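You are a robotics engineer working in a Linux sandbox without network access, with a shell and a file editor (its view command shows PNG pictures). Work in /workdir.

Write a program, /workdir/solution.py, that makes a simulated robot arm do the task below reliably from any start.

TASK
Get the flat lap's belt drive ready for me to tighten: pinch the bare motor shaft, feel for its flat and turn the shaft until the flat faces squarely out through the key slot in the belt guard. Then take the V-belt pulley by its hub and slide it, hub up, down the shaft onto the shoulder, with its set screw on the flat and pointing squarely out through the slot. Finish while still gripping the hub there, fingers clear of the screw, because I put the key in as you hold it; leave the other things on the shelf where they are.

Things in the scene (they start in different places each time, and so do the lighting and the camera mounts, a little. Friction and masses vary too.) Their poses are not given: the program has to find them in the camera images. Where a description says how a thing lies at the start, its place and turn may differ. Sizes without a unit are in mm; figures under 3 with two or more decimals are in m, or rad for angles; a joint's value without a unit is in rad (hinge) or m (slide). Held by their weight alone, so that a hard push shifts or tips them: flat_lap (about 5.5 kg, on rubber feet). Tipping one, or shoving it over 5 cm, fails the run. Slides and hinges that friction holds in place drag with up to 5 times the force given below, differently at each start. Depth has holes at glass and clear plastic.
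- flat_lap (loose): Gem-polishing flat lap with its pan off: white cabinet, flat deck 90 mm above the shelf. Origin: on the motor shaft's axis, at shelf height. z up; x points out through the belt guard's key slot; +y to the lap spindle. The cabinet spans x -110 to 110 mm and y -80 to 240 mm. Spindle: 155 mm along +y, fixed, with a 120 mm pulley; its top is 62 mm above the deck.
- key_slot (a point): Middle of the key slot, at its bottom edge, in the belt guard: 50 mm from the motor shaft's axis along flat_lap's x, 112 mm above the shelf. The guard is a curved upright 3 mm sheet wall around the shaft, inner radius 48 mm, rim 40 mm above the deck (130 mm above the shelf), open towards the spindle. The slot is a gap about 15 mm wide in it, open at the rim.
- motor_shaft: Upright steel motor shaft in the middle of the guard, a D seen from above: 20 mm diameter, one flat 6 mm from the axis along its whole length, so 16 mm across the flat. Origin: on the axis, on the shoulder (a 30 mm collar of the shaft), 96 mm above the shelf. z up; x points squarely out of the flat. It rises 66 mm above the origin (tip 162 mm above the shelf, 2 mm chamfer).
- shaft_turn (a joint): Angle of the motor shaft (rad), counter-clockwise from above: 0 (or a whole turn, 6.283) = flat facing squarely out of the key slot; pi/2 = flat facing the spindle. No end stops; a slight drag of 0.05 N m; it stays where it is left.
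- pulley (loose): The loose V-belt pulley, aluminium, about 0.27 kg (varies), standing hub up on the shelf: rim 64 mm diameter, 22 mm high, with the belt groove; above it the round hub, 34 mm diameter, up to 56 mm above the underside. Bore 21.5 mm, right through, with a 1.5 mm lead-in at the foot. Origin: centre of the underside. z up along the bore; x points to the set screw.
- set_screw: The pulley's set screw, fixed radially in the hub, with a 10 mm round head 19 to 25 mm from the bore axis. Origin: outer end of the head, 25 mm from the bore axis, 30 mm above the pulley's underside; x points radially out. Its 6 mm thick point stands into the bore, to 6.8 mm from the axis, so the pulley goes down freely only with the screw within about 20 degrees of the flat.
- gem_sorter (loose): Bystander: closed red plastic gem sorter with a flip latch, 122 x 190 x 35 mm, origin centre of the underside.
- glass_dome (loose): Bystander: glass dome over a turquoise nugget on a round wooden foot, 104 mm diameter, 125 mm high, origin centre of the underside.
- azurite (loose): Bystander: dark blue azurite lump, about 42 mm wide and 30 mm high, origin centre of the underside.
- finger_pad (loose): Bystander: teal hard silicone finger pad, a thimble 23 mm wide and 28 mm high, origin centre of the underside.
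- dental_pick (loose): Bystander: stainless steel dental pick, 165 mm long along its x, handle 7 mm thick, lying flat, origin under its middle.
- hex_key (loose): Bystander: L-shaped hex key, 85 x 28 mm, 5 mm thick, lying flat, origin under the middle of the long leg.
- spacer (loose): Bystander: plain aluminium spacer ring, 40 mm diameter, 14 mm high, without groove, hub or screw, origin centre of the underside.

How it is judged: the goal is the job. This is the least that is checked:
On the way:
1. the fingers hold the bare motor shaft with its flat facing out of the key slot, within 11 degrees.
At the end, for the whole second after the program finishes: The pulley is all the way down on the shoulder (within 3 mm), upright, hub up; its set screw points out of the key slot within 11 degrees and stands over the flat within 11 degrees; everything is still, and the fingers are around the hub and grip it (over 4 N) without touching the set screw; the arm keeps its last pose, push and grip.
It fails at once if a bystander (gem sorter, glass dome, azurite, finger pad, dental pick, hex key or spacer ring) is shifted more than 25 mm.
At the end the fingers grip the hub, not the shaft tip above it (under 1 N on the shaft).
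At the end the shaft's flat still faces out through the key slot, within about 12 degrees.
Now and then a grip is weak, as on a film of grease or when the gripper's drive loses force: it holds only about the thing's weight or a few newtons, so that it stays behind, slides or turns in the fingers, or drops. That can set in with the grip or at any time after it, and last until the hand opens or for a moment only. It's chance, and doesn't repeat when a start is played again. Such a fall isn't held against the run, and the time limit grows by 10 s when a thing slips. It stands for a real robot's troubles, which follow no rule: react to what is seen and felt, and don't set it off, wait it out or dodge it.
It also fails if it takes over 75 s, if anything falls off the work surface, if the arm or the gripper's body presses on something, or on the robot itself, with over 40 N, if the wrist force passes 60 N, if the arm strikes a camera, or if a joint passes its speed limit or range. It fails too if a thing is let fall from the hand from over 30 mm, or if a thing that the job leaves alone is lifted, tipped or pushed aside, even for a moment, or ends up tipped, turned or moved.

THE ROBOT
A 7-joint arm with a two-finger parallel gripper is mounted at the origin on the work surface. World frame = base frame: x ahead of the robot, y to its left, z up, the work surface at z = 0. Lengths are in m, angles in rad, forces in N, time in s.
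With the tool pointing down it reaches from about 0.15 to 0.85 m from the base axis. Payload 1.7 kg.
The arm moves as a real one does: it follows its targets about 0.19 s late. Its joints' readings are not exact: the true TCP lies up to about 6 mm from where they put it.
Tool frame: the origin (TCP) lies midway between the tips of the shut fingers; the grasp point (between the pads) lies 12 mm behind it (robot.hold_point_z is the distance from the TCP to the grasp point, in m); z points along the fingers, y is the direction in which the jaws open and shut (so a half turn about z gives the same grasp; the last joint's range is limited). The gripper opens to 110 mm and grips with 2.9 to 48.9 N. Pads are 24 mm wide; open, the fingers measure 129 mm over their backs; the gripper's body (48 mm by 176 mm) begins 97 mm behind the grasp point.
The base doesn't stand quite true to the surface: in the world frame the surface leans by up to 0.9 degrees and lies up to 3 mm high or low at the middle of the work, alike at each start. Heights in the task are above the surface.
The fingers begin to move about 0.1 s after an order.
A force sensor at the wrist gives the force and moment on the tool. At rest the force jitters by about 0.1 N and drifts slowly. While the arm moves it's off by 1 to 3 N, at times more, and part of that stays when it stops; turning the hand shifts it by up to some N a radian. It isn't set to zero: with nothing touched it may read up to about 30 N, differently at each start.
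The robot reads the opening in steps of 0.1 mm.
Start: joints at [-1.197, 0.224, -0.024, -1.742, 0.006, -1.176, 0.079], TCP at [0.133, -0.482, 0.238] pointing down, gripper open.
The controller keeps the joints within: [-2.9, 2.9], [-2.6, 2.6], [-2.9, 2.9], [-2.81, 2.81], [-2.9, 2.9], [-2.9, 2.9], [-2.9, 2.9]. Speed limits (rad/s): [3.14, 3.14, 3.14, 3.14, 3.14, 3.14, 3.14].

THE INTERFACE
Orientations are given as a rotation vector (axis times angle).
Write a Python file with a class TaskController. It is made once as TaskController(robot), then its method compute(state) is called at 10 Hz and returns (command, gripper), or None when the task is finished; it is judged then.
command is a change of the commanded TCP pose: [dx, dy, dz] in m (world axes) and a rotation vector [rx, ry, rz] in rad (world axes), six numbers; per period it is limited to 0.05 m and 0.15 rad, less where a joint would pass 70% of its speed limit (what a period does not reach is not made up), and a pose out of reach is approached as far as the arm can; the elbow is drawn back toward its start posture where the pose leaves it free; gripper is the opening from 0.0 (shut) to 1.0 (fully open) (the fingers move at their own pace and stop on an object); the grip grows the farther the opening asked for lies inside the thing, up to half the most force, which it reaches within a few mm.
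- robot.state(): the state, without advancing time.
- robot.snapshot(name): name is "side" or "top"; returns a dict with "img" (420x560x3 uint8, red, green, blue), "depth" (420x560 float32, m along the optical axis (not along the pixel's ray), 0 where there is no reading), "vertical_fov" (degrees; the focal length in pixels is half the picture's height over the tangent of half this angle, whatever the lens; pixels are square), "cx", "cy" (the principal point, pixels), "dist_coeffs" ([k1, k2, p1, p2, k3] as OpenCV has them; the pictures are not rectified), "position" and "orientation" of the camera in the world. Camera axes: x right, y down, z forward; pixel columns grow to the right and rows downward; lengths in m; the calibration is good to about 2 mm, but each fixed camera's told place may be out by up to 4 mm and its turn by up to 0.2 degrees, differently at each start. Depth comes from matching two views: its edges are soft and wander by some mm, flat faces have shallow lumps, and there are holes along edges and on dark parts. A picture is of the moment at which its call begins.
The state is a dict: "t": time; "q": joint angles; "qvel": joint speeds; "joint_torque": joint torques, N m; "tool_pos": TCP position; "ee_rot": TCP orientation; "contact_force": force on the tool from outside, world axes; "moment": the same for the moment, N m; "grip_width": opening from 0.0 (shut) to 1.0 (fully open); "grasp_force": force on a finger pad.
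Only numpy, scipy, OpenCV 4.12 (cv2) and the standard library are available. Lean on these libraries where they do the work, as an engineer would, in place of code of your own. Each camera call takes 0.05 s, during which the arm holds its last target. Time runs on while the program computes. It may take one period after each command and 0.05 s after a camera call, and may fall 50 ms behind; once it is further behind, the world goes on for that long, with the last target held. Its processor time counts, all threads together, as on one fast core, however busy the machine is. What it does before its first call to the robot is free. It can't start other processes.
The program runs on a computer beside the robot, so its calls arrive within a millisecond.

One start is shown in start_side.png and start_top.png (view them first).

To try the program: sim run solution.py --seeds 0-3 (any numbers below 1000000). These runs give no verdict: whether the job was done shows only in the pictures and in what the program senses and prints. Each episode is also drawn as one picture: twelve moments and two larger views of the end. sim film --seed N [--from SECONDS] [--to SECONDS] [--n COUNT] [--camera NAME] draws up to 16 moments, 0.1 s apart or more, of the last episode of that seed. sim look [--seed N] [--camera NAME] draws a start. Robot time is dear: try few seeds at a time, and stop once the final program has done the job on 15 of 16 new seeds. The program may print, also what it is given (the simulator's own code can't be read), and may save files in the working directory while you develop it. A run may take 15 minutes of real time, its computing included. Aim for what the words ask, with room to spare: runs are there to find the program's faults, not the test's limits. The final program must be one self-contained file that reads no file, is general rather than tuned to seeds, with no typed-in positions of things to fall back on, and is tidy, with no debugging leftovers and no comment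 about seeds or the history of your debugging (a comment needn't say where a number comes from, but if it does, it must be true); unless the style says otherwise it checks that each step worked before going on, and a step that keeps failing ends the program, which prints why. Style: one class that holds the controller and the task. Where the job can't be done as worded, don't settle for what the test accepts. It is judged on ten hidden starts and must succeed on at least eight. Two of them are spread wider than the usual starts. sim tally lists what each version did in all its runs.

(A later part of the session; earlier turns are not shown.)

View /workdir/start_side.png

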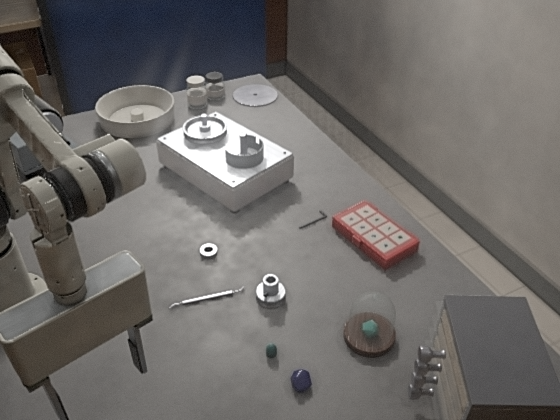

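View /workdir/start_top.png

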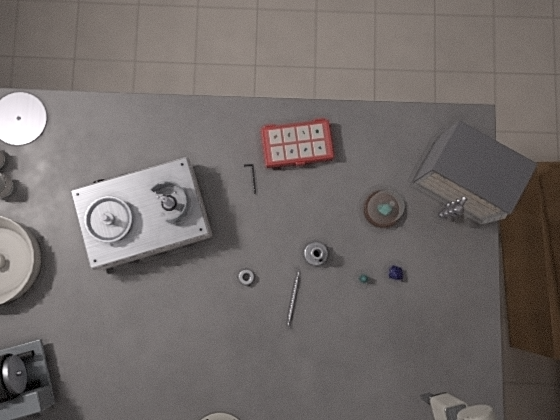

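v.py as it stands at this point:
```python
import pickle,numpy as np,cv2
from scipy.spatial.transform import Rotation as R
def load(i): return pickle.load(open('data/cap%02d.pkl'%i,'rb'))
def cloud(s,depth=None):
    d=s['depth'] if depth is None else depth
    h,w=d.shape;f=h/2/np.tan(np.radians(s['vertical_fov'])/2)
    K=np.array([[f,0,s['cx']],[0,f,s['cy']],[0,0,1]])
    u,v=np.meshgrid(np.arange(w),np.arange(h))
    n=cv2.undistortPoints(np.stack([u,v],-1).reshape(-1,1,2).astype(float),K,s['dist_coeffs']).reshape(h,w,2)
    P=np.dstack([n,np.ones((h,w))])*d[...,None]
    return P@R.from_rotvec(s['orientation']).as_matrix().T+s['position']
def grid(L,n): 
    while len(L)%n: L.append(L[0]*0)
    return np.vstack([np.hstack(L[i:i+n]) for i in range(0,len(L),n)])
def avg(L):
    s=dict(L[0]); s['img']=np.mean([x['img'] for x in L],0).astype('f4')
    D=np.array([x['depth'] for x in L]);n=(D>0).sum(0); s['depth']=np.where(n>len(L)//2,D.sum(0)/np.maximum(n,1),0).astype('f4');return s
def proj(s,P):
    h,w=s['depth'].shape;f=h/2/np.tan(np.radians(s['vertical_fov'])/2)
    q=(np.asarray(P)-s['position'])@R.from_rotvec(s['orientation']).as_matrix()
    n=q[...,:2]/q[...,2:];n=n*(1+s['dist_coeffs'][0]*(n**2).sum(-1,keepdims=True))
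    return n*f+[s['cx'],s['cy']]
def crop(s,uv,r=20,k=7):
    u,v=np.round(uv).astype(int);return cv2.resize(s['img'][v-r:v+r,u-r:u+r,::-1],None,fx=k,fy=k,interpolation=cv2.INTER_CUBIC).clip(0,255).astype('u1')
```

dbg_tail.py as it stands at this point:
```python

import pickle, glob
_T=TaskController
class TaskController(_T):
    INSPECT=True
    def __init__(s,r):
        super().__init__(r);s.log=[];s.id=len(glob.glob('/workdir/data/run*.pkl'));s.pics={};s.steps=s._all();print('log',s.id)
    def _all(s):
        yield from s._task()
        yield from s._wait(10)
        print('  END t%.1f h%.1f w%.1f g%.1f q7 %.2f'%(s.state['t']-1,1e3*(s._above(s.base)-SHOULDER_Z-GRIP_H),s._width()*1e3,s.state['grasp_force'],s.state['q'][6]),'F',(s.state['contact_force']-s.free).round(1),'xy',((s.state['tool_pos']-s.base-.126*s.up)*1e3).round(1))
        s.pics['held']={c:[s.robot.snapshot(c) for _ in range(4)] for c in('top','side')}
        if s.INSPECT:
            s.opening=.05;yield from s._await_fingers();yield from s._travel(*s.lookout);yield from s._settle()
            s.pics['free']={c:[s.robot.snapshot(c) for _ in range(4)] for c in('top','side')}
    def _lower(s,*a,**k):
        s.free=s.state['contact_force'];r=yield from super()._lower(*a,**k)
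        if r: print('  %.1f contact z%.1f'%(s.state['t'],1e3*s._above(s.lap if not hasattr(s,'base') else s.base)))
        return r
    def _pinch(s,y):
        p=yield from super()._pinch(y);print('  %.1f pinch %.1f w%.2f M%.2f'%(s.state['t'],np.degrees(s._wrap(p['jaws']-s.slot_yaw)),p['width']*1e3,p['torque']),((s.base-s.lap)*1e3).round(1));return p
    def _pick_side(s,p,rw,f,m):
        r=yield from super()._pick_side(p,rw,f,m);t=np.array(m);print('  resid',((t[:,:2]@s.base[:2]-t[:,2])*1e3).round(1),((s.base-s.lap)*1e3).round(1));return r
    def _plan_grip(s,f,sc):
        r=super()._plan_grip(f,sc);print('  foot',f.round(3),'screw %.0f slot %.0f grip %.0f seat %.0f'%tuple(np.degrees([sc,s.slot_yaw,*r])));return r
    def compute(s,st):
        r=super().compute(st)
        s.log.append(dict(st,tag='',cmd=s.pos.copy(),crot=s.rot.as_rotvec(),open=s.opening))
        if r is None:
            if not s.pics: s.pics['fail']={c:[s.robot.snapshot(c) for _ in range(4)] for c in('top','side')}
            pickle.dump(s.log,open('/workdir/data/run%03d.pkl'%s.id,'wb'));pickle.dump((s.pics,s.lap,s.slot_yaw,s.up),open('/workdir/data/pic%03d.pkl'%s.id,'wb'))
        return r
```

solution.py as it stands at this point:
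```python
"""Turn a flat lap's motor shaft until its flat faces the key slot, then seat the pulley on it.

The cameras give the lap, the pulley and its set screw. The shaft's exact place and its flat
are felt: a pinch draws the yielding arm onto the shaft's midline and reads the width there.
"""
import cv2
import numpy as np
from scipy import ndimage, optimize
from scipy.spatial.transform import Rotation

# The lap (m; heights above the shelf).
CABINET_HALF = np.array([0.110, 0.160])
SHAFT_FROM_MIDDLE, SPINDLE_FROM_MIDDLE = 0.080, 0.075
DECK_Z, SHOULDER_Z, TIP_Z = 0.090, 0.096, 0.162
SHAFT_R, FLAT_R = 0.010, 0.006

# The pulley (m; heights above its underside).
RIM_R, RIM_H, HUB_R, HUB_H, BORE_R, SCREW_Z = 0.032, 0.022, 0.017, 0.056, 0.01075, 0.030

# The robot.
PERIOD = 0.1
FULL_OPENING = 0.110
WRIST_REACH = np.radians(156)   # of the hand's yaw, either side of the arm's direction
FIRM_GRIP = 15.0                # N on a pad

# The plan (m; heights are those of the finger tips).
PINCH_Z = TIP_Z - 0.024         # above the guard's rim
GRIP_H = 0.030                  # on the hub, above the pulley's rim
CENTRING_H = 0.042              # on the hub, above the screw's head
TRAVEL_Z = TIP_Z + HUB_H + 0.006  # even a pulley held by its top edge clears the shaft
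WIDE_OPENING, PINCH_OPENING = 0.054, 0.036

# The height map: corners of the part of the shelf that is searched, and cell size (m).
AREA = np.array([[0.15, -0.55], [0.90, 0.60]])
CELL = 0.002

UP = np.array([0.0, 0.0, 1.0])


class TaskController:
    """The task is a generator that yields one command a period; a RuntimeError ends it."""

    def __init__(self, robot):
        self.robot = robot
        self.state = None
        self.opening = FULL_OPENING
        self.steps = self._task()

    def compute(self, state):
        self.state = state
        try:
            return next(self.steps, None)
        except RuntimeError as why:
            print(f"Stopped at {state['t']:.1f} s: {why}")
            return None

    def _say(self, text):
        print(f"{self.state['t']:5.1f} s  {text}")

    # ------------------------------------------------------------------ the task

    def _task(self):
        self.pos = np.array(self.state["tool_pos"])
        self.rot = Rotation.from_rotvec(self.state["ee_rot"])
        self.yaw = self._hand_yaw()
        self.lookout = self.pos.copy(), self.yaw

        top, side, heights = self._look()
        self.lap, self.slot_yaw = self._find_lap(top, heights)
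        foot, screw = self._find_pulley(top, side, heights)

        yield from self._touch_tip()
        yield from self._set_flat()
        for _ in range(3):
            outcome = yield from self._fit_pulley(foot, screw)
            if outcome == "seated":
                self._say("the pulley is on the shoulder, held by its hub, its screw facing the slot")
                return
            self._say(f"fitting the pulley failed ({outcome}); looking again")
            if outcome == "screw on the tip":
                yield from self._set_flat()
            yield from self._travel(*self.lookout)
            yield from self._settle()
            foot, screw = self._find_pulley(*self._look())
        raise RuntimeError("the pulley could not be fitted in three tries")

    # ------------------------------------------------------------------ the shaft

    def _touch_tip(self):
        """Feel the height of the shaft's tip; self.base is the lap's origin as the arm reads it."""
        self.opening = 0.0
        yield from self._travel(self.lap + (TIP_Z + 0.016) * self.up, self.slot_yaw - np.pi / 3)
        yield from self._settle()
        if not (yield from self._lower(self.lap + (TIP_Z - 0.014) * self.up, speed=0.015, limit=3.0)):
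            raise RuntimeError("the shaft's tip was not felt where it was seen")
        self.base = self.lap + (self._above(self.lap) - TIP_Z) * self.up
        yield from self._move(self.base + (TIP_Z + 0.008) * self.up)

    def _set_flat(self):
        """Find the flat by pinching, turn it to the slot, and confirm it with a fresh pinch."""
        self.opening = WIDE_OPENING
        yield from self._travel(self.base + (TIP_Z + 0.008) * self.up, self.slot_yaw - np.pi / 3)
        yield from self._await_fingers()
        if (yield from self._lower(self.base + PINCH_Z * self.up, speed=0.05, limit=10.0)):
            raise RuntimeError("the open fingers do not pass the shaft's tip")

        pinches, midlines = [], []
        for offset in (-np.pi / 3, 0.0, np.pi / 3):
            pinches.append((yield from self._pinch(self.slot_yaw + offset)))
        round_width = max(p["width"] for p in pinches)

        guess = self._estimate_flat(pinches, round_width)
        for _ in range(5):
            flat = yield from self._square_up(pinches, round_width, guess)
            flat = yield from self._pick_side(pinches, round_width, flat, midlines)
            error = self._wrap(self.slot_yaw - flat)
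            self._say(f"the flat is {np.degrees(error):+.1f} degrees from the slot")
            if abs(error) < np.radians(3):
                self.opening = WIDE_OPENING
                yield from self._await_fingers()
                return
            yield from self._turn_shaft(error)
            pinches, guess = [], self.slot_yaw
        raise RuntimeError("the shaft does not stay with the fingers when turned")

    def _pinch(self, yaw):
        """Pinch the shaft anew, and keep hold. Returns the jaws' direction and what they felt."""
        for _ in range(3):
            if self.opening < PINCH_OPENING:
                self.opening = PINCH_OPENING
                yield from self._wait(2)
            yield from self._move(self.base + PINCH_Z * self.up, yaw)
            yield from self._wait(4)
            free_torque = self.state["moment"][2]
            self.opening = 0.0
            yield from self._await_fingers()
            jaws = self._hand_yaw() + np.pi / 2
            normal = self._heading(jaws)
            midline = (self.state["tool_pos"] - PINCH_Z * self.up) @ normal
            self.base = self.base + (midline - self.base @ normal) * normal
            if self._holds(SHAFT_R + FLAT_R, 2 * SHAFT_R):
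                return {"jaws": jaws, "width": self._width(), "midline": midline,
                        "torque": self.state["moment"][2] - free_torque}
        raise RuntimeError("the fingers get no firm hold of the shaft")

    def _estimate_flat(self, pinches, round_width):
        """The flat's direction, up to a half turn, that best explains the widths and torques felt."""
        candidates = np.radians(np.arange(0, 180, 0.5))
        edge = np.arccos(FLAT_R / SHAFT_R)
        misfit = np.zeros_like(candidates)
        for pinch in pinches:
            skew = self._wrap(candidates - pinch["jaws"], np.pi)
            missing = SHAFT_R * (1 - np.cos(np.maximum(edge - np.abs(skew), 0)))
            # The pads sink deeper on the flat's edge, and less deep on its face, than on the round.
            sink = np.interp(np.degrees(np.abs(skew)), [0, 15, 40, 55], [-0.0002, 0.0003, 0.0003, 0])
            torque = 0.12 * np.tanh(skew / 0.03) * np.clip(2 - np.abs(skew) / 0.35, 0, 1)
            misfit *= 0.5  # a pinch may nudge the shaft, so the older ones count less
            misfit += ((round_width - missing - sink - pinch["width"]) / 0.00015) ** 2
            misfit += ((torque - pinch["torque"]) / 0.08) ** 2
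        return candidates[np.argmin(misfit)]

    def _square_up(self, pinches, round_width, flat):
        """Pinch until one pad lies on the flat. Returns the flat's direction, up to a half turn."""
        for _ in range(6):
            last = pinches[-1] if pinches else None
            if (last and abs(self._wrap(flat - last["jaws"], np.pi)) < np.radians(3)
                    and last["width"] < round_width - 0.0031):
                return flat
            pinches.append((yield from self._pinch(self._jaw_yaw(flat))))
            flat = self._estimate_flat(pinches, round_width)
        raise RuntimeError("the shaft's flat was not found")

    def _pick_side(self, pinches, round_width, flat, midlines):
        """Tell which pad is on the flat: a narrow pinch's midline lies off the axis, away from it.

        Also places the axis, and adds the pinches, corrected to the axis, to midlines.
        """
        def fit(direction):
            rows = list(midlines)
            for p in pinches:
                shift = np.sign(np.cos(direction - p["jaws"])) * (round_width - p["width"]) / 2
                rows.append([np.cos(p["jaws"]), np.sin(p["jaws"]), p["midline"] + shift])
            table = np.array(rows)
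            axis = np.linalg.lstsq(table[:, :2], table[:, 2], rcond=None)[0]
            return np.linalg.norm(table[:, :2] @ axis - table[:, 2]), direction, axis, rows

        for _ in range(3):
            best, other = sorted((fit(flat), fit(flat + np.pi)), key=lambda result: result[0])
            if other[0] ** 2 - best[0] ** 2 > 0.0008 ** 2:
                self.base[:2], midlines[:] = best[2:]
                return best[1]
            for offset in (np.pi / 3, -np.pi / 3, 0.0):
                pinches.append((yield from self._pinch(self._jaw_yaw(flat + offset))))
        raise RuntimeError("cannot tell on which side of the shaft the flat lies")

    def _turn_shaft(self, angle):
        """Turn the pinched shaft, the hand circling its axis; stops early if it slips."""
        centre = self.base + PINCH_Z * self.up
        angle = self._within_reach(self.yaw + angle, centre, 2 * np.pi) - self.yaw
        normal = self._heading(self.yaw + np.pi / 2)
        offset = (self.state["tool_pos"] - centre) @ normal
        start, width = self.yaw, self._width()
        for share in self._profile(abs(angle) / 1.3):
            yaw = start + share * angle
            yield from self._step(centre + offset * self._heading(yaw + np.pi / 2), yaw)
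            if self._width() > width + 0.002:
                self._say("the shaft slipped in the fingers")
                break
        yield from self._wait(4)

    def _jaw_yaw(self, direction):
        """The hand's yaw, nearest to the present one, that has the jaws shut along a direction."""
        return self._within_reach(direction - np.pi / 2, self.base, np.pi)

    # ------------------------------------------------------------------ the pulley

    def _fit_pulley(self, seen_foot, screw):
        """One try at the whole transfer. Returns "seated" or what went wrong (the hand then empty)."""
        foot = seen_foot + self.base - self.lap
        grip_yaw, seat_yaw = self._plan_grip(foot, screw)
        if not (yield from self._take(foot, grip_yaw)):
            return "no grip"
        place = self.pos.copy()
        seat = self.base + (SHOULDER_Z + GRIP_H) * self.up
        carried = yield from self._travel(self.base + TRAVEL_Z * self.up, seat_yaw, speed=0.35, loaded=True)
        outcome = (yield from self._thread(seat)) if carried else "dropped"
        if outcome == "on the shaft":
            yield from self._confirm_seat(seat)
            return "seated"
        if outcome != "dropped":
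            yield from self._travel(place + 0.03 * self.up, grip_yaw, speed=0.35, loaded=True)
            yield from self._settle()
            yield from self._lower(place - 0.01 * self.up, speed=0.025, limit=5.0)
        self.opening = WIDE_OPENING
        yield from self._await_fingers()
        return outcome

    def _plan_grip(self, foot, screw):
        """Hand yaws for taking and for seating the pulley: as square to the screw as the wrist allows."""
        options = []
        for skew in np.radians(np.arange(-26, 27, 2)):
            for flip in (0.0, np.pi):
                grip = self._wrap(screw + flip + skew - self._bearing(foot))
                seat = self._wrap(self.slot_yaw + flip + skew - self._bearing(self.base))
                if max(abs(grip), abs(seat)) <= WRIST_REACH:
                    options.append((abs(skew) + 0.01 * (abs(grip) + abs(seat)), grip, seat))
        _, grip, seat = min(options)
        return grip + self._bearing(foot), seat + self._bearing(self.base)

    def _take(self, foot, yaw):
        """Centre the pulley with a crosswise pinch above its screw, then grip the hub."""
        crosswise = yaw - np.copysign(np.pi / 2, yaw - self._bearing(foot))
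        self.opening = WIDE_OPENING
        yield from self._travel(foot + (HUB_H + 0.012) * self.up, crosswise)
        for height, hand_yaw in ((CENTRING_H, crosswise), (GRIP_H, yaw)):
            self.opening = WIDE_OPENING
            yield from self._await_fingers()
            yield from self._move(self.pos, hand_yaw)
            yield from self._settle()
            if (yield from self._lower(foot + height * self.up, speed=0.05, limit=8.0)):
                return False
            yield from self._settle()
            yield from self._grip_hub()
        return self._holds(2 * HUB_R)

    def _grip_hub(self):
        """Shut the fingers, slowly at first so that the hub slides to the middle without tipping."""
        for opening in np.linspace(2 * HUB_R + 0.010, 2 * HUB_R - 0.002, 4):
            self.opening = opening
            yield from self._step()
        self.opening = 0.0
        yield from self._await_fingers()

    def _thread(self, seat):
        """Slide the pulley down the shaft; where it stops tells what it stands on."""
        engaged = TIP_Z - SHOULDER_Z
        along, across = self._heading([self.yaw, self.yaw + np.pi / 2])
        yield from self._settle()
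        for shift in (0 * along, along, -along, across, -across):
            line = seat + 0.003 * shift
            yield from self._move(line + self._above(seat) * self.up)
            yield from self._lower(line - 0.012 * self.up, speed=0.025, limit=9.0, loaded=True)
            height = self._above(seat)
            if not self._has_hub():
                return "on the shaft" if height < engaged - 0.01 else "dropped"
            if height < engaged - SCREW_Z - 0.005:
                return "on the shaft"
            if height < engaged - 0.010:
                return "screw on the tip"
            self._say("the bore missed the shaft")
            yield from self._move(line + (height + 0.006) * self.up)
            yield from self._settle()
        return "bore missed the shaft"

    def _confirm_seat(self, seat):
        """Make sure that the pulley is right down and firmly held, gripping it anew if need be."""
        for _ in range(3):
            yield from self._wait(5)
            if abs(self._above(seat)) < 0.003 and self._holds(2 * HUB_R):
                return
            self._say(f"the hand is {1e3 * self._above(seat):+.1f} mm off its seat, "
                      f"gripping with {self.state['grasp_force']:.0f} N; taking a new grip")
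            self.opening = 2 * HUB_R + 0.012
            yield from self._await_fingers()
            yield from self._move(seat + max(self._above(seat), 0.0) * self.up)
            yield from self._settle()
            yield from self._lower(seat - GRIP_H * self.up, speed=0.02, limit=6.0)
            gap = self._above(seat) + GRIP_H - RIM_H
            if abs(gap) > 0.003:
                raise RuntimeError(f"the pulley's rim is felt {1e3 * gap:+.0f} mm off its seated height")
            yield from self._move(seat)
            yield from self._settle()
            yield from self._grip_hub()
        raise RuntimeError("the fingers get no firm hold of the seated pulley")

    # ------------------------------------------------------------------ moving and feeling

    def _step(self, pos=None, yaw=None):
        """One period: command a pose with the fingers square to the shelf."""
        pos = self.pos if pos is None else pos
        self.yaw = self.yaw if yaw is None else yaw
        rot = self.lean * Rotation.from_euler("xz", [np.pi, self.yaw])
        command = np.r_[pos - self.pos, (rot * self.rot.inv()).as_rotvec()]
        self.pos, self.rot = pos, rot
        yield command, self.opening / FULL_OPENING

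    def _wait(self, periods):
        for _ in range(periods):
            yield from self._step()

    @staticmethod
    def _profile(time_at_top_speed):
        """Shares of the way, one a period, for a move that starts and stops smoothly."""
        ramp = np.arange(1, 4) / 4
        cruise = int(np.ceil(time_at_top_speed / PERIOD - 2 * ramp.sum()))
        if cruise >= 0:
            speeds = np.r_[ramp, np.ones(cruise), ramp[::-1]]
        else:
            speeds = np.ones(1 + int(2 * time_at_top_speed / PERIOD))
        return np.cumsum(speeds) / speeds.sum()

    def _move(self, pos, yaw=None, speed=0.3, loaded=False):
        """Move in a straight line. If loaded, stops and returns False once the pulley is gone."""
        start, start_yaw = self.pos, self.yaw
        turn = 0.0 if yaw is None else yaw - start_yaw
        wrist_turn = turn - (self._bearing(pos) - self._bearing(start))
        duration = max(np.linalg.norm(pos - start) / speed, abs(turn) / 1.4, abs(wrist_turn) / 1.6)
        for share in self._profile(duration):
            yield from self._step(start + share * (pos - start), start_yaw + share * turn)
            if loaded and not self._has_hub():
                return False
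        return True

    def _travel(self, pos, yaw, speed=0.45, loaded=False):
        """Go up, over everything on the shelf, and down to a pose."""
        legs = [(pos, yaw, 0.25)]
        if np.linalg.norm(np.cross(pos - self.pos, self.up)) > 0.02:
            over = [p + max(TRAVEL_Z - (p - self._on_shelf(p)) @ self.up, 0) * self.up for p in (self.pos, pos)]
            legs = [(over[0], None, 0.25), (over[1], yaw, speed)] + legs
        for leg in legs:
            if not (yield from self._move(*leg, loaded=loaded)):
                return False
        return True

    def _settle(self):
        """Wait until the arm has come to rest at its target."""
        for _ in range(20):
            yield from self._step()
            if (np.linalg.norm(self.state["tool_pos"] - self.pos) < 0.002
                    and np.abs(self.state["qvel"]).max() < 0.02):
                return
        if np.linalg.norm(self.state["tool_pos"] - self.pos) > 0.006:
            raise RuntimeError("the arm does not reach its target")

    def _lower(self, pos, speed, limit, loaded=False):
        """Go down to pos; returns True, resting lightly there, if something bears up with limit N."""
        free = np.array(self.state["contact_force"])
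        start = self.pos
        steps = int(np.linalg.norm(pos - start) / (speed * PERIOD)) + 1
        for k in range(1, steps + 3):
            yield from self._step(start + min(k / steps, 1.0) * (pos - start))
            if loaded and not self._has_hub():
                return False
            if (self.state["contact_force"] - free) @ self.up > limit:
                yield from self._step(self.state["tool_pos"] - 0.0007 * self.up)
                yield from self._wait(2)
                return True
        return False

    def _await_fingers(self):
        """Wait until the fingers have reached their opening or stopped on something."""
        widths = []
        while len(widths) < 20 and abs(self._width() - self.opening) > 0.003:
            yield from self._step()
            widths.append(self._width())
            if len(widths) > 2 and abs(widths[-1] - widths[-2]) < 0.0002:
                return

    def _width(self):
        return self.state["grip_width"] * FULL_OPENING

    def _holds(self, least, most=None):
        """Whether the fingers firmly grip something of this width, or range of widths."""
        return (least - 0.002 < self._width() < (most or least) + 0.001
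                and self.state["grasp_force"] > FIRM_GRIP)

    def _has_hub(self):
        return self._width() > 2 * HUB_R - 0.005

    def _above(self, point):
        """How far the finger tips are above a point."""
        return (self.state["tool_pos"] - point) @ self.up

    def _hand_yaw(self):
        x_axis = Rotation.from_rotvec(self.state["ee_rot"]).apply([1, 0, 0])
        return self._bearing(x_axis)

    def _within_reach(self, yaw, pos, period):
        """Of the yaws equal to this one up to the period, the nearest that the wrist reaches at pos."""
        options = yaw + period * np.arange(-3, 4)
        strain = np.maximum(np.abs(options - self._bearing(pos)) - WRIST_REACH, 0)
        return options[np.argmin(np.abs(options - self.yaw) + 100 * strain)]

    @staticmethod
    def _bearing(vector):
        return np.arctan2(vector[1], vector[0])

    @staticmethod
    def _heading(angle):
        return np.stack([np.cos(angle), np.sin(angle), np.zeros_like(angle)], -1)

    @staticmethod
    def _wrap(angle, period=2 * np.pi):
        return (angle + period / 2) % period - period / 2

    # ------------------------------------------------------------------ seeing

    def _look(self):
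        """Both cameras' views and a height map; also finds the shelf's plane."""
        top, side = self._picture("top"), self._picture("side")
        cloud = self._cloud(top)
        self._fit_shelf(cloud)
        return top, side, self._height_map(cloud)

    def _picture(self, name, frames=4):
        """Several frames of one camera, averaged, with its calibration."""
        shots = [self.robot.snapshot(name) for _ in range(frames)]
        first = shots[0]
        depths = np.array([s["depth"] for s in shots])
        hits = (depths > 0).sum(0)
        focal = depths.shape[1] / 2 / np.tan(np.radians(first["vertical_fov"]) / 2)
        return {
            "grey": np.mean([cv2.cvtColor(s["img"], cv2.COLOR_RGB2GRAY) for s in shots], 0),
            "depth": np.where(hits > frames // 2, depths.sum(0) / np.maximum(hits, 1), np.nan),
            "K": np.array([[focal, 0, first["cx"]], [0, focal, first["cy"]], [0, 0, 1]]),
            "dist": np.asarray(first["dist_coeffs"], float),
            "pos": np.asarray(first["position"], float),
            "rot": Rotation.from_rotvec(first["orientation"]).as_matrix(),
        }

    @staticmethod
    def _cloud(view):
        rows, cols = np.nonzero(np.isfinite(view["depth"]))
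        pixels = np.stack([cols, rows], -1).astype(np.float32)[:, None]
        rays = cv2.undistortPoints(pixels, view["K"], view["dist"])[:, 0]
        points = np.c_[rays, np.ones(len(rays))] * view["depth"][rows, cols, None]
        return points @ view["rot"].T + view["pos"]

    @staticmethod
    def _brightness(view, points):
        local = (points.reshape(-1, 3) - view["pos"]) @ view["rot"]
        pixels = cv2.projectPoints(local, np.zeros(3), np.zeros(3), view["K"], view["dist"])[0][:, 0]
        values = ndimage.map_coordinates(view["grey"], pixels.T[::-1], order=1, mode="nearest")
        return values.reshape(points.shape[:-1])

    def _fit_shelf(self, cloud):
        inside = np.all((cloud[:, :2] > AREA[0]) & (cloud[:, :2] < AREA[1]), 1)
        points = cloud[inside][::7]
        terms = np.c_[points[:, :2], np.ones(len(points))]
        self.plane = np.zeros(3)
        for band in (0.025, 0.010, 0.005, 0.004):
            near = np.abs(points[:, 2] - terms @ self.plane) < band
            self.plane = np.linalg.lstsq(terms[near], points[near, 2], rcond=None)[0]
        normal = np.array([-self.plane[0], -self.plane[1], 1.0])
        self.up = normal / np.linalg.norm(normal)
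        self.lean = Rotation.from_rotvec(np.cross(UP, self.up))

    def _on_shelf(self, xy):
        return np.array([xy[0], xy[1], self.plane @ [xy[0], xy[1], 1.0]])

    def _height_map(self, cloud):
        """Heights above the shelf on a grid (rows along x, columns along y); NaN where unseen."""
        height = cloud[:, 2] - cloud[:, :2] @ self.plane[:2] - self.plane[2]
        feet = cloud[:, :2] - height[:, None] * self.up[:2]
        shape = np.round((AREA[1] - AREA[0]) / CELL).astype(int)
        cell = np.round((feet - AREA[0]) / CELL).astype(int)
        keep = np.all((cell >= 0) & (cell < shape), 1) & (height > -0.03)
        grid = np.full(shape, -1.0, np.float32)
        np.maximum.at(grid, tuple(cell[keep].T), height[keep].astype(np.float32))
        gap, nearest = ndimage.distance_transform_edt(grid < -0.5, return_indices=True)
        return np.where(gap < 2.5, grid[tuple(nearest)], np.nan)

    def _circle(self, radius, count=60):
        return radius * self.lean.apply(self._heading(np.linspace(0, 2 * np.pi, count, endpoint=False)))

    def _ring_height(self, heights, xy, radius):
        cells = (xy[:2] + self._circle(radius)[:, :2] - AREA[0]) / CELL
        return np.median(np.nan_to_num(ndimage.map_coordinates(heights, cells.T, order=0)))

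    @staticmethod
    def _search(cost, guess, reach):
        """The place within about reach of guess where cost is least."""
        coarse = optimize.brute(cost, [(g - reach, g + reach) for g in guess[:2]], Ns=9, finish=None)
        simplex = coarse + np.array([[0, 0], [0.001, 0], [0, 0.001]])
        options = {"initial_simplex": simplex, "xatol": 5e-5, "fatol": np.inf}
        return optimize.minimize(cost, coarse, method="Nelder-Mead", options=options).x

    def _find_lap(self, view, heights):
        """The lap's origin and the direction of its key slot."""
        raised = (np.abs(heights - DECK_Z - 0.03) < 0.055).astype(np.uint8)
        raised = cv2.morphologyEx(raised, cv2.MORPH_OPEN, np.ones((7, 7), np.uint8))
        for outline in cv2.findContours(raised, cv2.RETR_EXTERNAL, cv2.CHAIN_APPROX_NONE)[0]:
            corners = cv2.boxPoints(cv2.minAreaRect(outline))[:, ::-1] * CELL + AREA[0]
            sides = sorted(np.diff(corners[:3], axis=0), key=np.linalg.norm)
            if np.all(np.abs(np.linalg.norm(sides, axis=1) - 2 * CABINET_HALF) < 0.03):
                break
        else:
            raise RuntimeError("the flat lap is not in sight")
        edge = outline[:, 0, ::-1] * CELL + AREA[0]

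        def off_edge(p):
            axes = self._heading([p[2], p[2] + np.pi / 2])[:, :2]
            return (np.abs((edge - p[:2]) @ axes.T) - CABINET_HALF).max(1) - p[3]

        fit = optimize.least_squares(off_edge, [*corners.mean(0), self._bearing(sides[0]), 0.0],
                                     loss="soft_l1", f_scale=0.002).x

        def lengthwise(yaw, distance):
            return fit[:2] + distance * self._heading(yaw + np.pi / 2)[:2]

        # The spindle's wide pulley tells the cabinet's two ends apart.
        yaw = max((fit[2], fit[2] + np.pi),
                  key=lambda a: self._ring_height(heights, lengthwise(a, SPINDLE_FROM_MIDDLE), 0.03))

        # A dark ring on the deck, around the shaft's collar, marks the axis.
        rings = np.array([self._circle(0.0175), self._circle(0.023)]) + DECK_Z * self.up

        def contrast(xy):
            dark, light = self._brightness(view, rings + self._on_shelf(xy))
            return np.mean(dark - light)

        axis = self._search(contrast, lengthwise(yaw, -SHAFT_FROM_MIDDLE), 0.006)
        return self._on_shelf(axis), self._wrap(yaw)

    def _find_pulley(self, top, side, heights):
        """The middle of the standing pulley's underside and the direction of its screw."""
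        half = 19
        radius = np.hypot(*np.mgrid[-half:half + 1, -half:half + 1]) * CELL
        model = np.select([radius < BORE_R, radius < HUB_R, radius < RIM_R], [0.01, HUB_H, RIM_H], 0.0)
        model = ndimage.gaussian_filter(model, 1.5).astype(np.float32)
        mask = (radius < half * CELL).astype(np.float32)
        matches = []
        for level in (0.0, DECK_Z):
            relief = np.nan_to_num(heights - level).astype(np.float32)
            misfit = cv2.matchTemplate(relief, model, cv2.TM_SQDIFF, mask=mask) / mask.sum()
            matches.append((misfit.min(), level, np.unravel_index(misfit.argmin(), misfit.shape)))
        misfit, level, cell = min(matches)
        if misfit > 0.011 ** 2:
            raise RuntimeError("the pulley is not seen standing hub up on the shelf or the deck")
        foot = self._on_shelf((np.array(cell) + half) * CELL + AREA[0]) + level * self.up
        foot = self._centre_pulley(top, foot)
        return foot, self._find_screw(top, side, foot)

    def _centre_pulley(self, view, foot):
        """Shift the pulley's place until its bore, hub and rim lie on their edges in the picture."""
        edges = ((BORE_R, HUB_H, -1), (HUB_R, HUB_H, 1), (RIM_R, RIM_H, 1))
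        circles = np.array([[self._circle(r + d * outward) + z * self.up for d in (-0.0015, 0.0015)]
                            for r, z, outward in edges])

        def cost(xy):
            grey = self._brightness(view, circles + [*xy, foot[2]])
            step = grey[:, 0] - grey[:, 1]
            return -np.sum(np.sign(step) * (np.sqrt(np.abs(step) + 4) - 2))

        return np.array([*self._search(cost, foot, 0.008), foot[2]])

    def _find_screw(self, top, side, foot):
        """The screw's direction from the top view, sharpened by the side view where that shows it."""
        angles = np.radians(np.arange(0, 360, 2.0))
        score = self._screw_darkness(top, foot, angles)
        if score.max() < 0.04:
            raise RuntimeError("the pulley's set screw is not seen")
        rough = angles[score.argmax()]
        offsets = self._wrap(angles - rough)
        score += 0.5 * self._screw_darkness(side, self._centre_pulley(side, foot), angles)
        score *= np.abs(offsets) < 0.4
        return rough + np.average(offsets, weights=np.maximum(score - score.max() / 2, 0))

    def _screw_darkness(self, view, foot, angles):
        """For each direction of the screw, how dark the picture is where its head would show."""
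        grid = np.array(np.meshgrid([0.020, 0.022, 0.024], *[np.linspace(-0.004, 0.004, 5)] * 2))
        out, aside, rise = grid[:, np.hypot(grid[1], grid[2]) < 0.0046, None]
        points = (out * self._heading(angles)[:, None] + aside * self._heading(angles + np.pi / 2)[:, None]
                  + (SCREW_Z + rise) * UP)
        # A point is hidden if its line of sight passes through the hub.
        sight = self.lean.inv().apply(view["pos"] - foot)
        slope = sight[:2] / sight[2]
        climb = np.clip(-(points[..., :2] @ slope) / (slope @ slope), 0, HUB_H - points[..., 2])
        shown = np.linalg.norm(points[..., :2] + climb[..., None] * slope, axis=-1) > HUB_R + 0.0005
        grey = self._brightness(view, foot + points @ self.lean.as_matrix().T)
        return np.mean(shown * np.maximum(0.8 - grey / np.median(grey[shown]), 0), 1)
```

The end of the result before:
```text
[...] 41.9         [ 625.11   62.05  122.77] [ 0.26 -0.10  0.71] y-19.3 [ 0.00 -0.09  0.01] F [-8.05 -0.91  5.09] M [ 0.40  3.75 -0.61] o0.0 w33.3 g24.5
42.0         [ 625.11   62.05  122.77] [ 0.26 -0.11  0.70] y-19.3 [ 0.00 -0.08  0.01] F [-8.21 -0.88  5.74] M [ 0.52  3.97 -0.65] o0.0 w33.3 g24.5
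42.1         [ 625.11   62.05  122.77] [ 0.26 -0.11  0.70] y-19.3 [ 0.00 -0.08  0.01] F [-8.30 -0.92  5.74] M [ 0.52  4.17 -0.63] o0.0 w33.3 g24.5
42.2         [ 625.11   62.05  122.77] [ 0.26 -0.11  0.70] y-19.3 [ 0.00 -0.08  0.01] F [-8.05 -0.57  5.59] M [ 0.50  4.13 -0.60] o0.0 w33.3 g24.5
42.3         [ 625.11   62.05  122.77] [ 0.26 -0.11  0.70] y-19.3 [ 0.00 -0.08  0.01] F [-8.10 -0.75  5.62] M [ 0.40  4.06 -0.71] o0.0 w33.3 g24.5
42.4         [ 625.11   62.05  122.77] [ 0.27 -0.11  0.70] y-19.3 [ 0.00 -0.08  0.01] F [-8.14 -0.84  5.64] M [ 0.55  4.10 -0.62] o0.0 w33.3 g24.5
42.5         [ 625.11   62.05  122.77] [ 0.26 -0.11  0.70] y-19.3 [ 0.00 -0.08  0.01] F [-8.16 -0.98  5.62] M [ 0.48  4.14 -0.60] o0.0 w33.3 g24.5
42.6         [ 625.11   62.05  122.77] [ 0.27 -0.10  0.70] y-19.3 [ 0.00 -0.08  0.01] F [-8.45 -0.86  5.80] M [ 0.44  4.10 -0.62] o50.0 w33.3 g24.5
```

```bash
cd /workdir; python3 - <<'E'
s=open('solution.py').read()
a=s.index('    def _settle');b=s.index('    def _lower')
s=s[:a]+'''    def _settle(self):
        """Wait until the arm has come to rest at its target."""
        for _ in range(15):
            before = np.array(self.state["tool_pos"])
            yield from self._step()
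            moved, error = (np.linalg.norm(self.state["tool_pos"] - p) for p in (before, self.pos))
            if moved < 0.001 and error < 0.002 and abs(self._wrap(self._hand_yaw() - self.yaw)) < 0.01:
                return
        if error > 0.006:
            raise RuntimeError("the arm does not reach its target")

'''+s[b:]
open('solution.py','w').write(s)
s=open('dbg_tail.py').read()
s=s.replace("s.id=len(glob.glob('/workdir/data/run*.pkl'))","s.id=int.from_bytes(__import__('os').urandom(3),'big')")
open('dbg_tail.py','w').write(s)
E
cat > insp.py <<'E'
import sys,re
from v import *
import solution as S
class Rb:
    def __init__(s,d): s.d=d;s.i=0
    def snapshot(s,n): s.i+=1;return s.d[n][s.i%4]
txt=open(sys.argv[1]).read();L=[]
for seed,i in re.findall(r'seed (\d+):.*?log (\d+)',txt,re.S):
    try: pics,lap,yaw,up=pickle.load(open('data/pic%03d.pkl'%int(i),'rb'))
    except Exception: print(seed,'none');continue
    for k in ([ 'free'] if 'free' in pics else pics):
        for c in('top','side'):
            s=avg(pics[k][c]);uv=np.round(proj(s,lap+.126*up));im=crop(s,uv,28,5)
            if c=='top':
              for r in(.03,.036,.042):
                q=proj(s,lap+.126*up+r*S.TaskController._heading(yaw));cv2.circle(im,tuple(np.round((q-uv+28.5)*5-.5).astype(int)),1,(0,0,255),-1)
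            cv2.putText(im,seed,(4,20),0,.7,(0,255,255),2);L.append(im)
    if 'free' in pics:
        T=S.TaskController(Rb(pics['free']));top,side,H=T._look();l2,y2=T._find_lap(top,H)
        foot=l2+.096*up;ft=T._centre_pulley(top,foot);out=[]
        for f in(foot,ft):
            try: out.append(round(float(np.degrees(T._wrap(T._find_screw(top,side,f)-yaw))),1))
            except RuntimeError as e: out.append(None)
        A=np.radians(np.arange(0,360,2.))
        print(seed,'lap moved',((l2-lap)*1e3).round(1),np.degrees(y2-yaw).round(1),'screw',out,T._screw_darkness(top,foot,A).max().round(2),((ft-foot)*1e3).round(1),'rim h %.1f'%(1e3*(T._ring_height(H,l2,.026)-T._ring_height(H,l2,.066))))
cv2.imwrite('pics/i.png',grid(L,8))
E
cat solution.py dbg_tail.py > dbg.py; sim run dbg.py --seeds 2-7 | tee o1.txt; python3 insp.py o1.txt
```

View /workdir/pics/i.png

```text
seed 2: ran (40.94 s, 0.14 s of it while the program computed)
  peaks (forces smoothed over 0.04 s; joint_speed as a share of its limit): {'wrist_N': 27.18, 'joint_speed': 0.41}
  printed:
    log 16473166
      4.6 contact z163.8
      7.1 pinch 29.9 w15.69 M-0.14 [-4.3 -1.   1.8]
      9.2 pinch 90.1 w19.34 M-0.04 [-3.8  0.7  1.8]
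      11.3 pinch 150.0 w19.22 M-0.05 [-5.7  2.7  1.8]
      13.4 pinch -152.0 w15.57 M-0.06 [-5.2  2.8  1.8]
      resid [-0.1  0.  -0.  -0. ] [-6.9  1.6  1.8]
     13.4 s  the flat is +152.5 degrees from the slot
      18.0 pinch 0.0 w15.57 M0.06 [-8.5  2.1  1.8]
      resid [-0.   0.  -0.1 -0.1 -0.1] [-6.8  1.6  1.8]
     18.0 s  the flat is -0.5 degrees from the slot
      foot [ 0.613 -0.272 -0.004] screw 343 slot -17 grip -17 seat -17
      34.0 contact z126.8
     34.5 s  the pulley is on the shoulder, held by its hub, its screw facing the slot
      END t34.5 h0.9 w33.3 g24.4 q7 0.43 F [-1.3  0.4  8.3] xy [ 0.7 -0.5  0.9]
seed 3: ran (44.77 s, 0.17 s of it while the program computed)
  peaks (forces smoothed over 0.04 s; joint_speed as a share of its limit): {'wrist_N': 26.4, 'joint_speed': 0.5}
  printed:
    log 11447670
      5.4 contact z156.6
      7.9 pinch 30.0 w18.85 M0.06 [ 0.4  0.3 -5.4]
      10.0 pinch 90.1 w17.15 M-0.17 [ 0.2  4.7 -5.4]
      12.1 pinch 150.0 w19.34 M-0.04 [-2.6  6.1 -5.4]
      14.4 pinch 72.7 w15.57 M-0.05 [-3.1  4.  -5.4]
      resid [ 0.1  0.1  0.  -0.1] [-2.8  5.8 -5.4]
     14.4 s  the flat is -72.3 degrees from the slot
      17.2 pinch 0.0 w15.57 M0.04 [-4.5  5.7 -5.4]
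      resid [ 0.1  0.1 -0.  -0.1 -0.1] [-2.7  5.8 -5.4]
     17.2 s  the flat is -0.3 degrees from the slot
      foot [ 0.62  -0.289 -0.004] screw 146 slot 3 grip -48 seat 169
      36.2 contact z127.6
     36.7 s  the pulley is on the shoulder, held by its hub, its screw facing the slot
      END t36.7 h1.6 w33.3 g24.4 q7 -2.63 F [-2.5  2.5  8.8] xy [ 0.6 -0.5  1.6]
seed 4: ran (42.41 s, 0.21 s of it while the program computed)
  peaks (forces smoothed over 0.04 s; joint_speed as a share of its limit): {'wrist_N': 12.13, 'joint_speed': 0.51}
  printed:
    log 6411501
      5.1 contact z162.1
      7.6 pinch 30.0 w15.57 M-0.09 [3.6 0.8 0.1]
      9.7 pinch 90.1 w19.34 M-0.06 [4.5 4.2 0.1]
      11.8 pinch 150.1 w19.22 M0.01 [2.1 6.8 0.1]
      13.9 pinch -150.9 w15.57 M0.02 [2.1 6.8 0.1]
      resid [-0.  0. -0. -0.] [0.5 5.4 0.1]
     13.9 s  the flat is +150.4 degrees from the slot
      18.6 pinch 0.0 w15.57 M-0.02 [-0.9  5.8  0.1]
      resid [ 0.1 -0.  -0.1 -0.1 -0.2] [0.6 5.3 0.1]
     18.6 s  the flat is +0.4 degrees from the slot
      foot [ 0.489 -0.229 -0.004] screw 282 slot -17 grip -78 seat -17
      35.4 contact z126.5
     35.9 s  the pulley is on the shoulder, held by its hub, its screw facing the slot
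      END t35.9 h0.5 w33.3 g24.5 q7 0.44 F [0.4 0.7 8.5] xy [ 0.6 -0.5  0.5]
seed 5: ran (44.9 s, 0.1 s of it while the program computed)
  peaks (forces smoothed over 0.04 s; joint_speed as a share of its limit): {'wrist_N': 22.49, 'joint_speed': 0.51}
  printed:
    log 5299122
      5.0 contact z162.5
      7.5 pinch 30.0 w18.24 M0.10 [-0.6 -0.2  0.5]
      9.6 pinch 90.1 w18.00 M-0.15 [-0.1  2.8  0.5]
      11.7 pinch 150.1 w19.34 M0.00 [-1.4  3.9  0.5]
      14.1 pinch 62.6 w15.57 M-0.10 [-2.5  2.4  0.5]
      resid [ 0.   0.1 -0.  -0.1] [-1.5  3.8  0.5]
     14.1 s  the flat is -61.7 degrees from the slot
      16.8 pinch 0.0 w15.57 M0.09 [-3.2  4.1  0.5]
      resid [ 0.1  0.1 -0.1 -0.1 -0.1] [-1.4  3.8  0.5]
     16.8 s  the flat is -0.7 degrees from the slot
      foot [ 0.48  -0.117 -0.004] screw 320 slot -9 grip -40 seat -9
      34.2 contact z117.8
     34.7 s  the hand is -8.1 mm off its seat, gripping with 30 N; taking a new grip
      36.5 contact z117.8
     38.2 s  the pulley is on the shoulder, held by its hub, its screw facing the slot
      END t38.2 h0.2 w33.3 g24.4 q7 0.42 F [-0.2 -0.2 -2.4] xy [-0.1 -0.4  0.2]
seed 6: ran (40.71 s, 0.11 s of it while the program computed)
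  peaks (forces smoothed over 0.04 s; joint_speed as a share of its limit): {'wrist_N': 28.57, 'joint_speed': 0.4}
  printed:
    log 3518407
      5.2 contact z159.2
      7.7 pinch 30.0 w19.34 M-0.05 [ 1.5  0.7 -2.8]
      9.8 pinch 90.2 w18.85 M0.01 [ 1.9  5.3 -2.8]
      11.9 pinch 150.0 w17.27 M-0.14 [-0.6  7.  -2.8]
      13.5 pinch 131.3 w15.57 M-0.03 [-0.9  7.4 -2.8]
      resid [ 0.  -0.   0.1 -0. ] [-0.6  5.2 -2.8]
     13.5 s  the flat is +49.2 degrees from the slot
      16.0 pinch -180.0 w15.57 M-0.04 [-2.4  5.4 -2.8]
      resid [ 0.1 -0.   0.  -0.1  0.1] [-0.6  5.3 -2.8]
     16.0 s  the flat is +0.7 degrees from the slot
      foot [ 0.491 -0.103 -0.002] screw 353 slot -5 grip -7 seat -5
      33.4 contact z127.1
     33.9 s  the pulley is on the shoulder, held by its hub, its screw facing the slot
      END t33.9 h1.2 w33.3 g24.4 q7 0.55 F [-1.   0.4  8.9] xy [ 0.7 -0.3  1.2]
seed 7: ran (41.21 s, 0.11 s of it while the program computed)
  peaks (forces smoothed over 0.04 s; joint_speed as a share of its limit): {'wrist_N': 16.89, 'joint_speed': 0.49}
  printed:
    log 3896085
      5.2 contact z160.8
      7.7 pinch 30.0 w19.34 M-0.04 [ 1.   0.4 -1.2]
      9.8 pinch 90.2 w18.61 M0.01 [ 1.9  4.7 -1.2]
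      11.9 pinch 150.0 w17.64 M-0.13 [ 0.6  5.8 -1.2]
      13.5 pinch 127.4 w15.57 M-0.03 [ 1.2  4.5 -1.2]
      resid [-0.   0.   0.  -0.1] [-0.8  5.6 -1.2]
     13.5 s  the flat is -127.0 degrees from the slot
      17.1 pinch 0.0 w15.57 M0.06 [-2.4  5.9 -1.2]
      resid [ 0.1  0.1 -0.  -0.1 -0.2] [-0.7  5.6 -1.2]
     17.1 s  the flat is -0.5 degrees from the slot
      foot [ 0.616 -0.197 -0.004] screw 249 slot -11 grip -111 seat -11
      33.9 contact z126.8
     34.4 s  the pulley is on the shoulder, held by its hub, its screw facing the slot
      END t34.4 h0.9 w33.3 g24.4 q7 0.58 F [-1.4  0.4  7.7] xy [ 0.6 -0.4  0.9]
seed 2 drawn, picture: /workdir/pics/film_33_2.png
seed 3 drawn, picture: /workdir/pics/film_33_3.png
seed 4 drawn, picture: /workdir/pics/film_33_4.png
seed 5 drawn, picture: /workdir/pics/film_33_5.png
seed 6 drawn, picture: /workdir/pics/film_33_6.png
seed 7 drawn, picture: /workdir/pics/film_33_7.png
6 run
2 lap moved [ 44.8 154.2   1.1] 179.9 screw [-106.4, None] 0.17 [-0.7 -9.7  0. ] rim h 14.4
3 lap moved [ 6.  -2.9  0. ] 0.1 screw [None, -9.0] 0.01 [-5.6  2.1  0. ] rim h 26.7
4 lap moved [ 50.6 153.2   0.8] 180.0 screw [None, None] 0.02 [0.6 8.2 0. ] rim h 16.6
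5 lap moved [ 16.3 153.5   1. ] 179.6 screw [-82.3, -104.7] 0.3 [ 4.4 -4.5  0. ] rim h 16.4
6 lap moved [ 13.4 163.    0.5] 180.0 screw [-56.6, -55.7] 0.25 [-3.6  3.4  0. ] rim h 14.7
7 lap moved [ 32.1 163.1   1.1] 180.0 screw [-81.8, -77.6] 0.29 [-2.2  1.5  0. ] rim h 16.2
```

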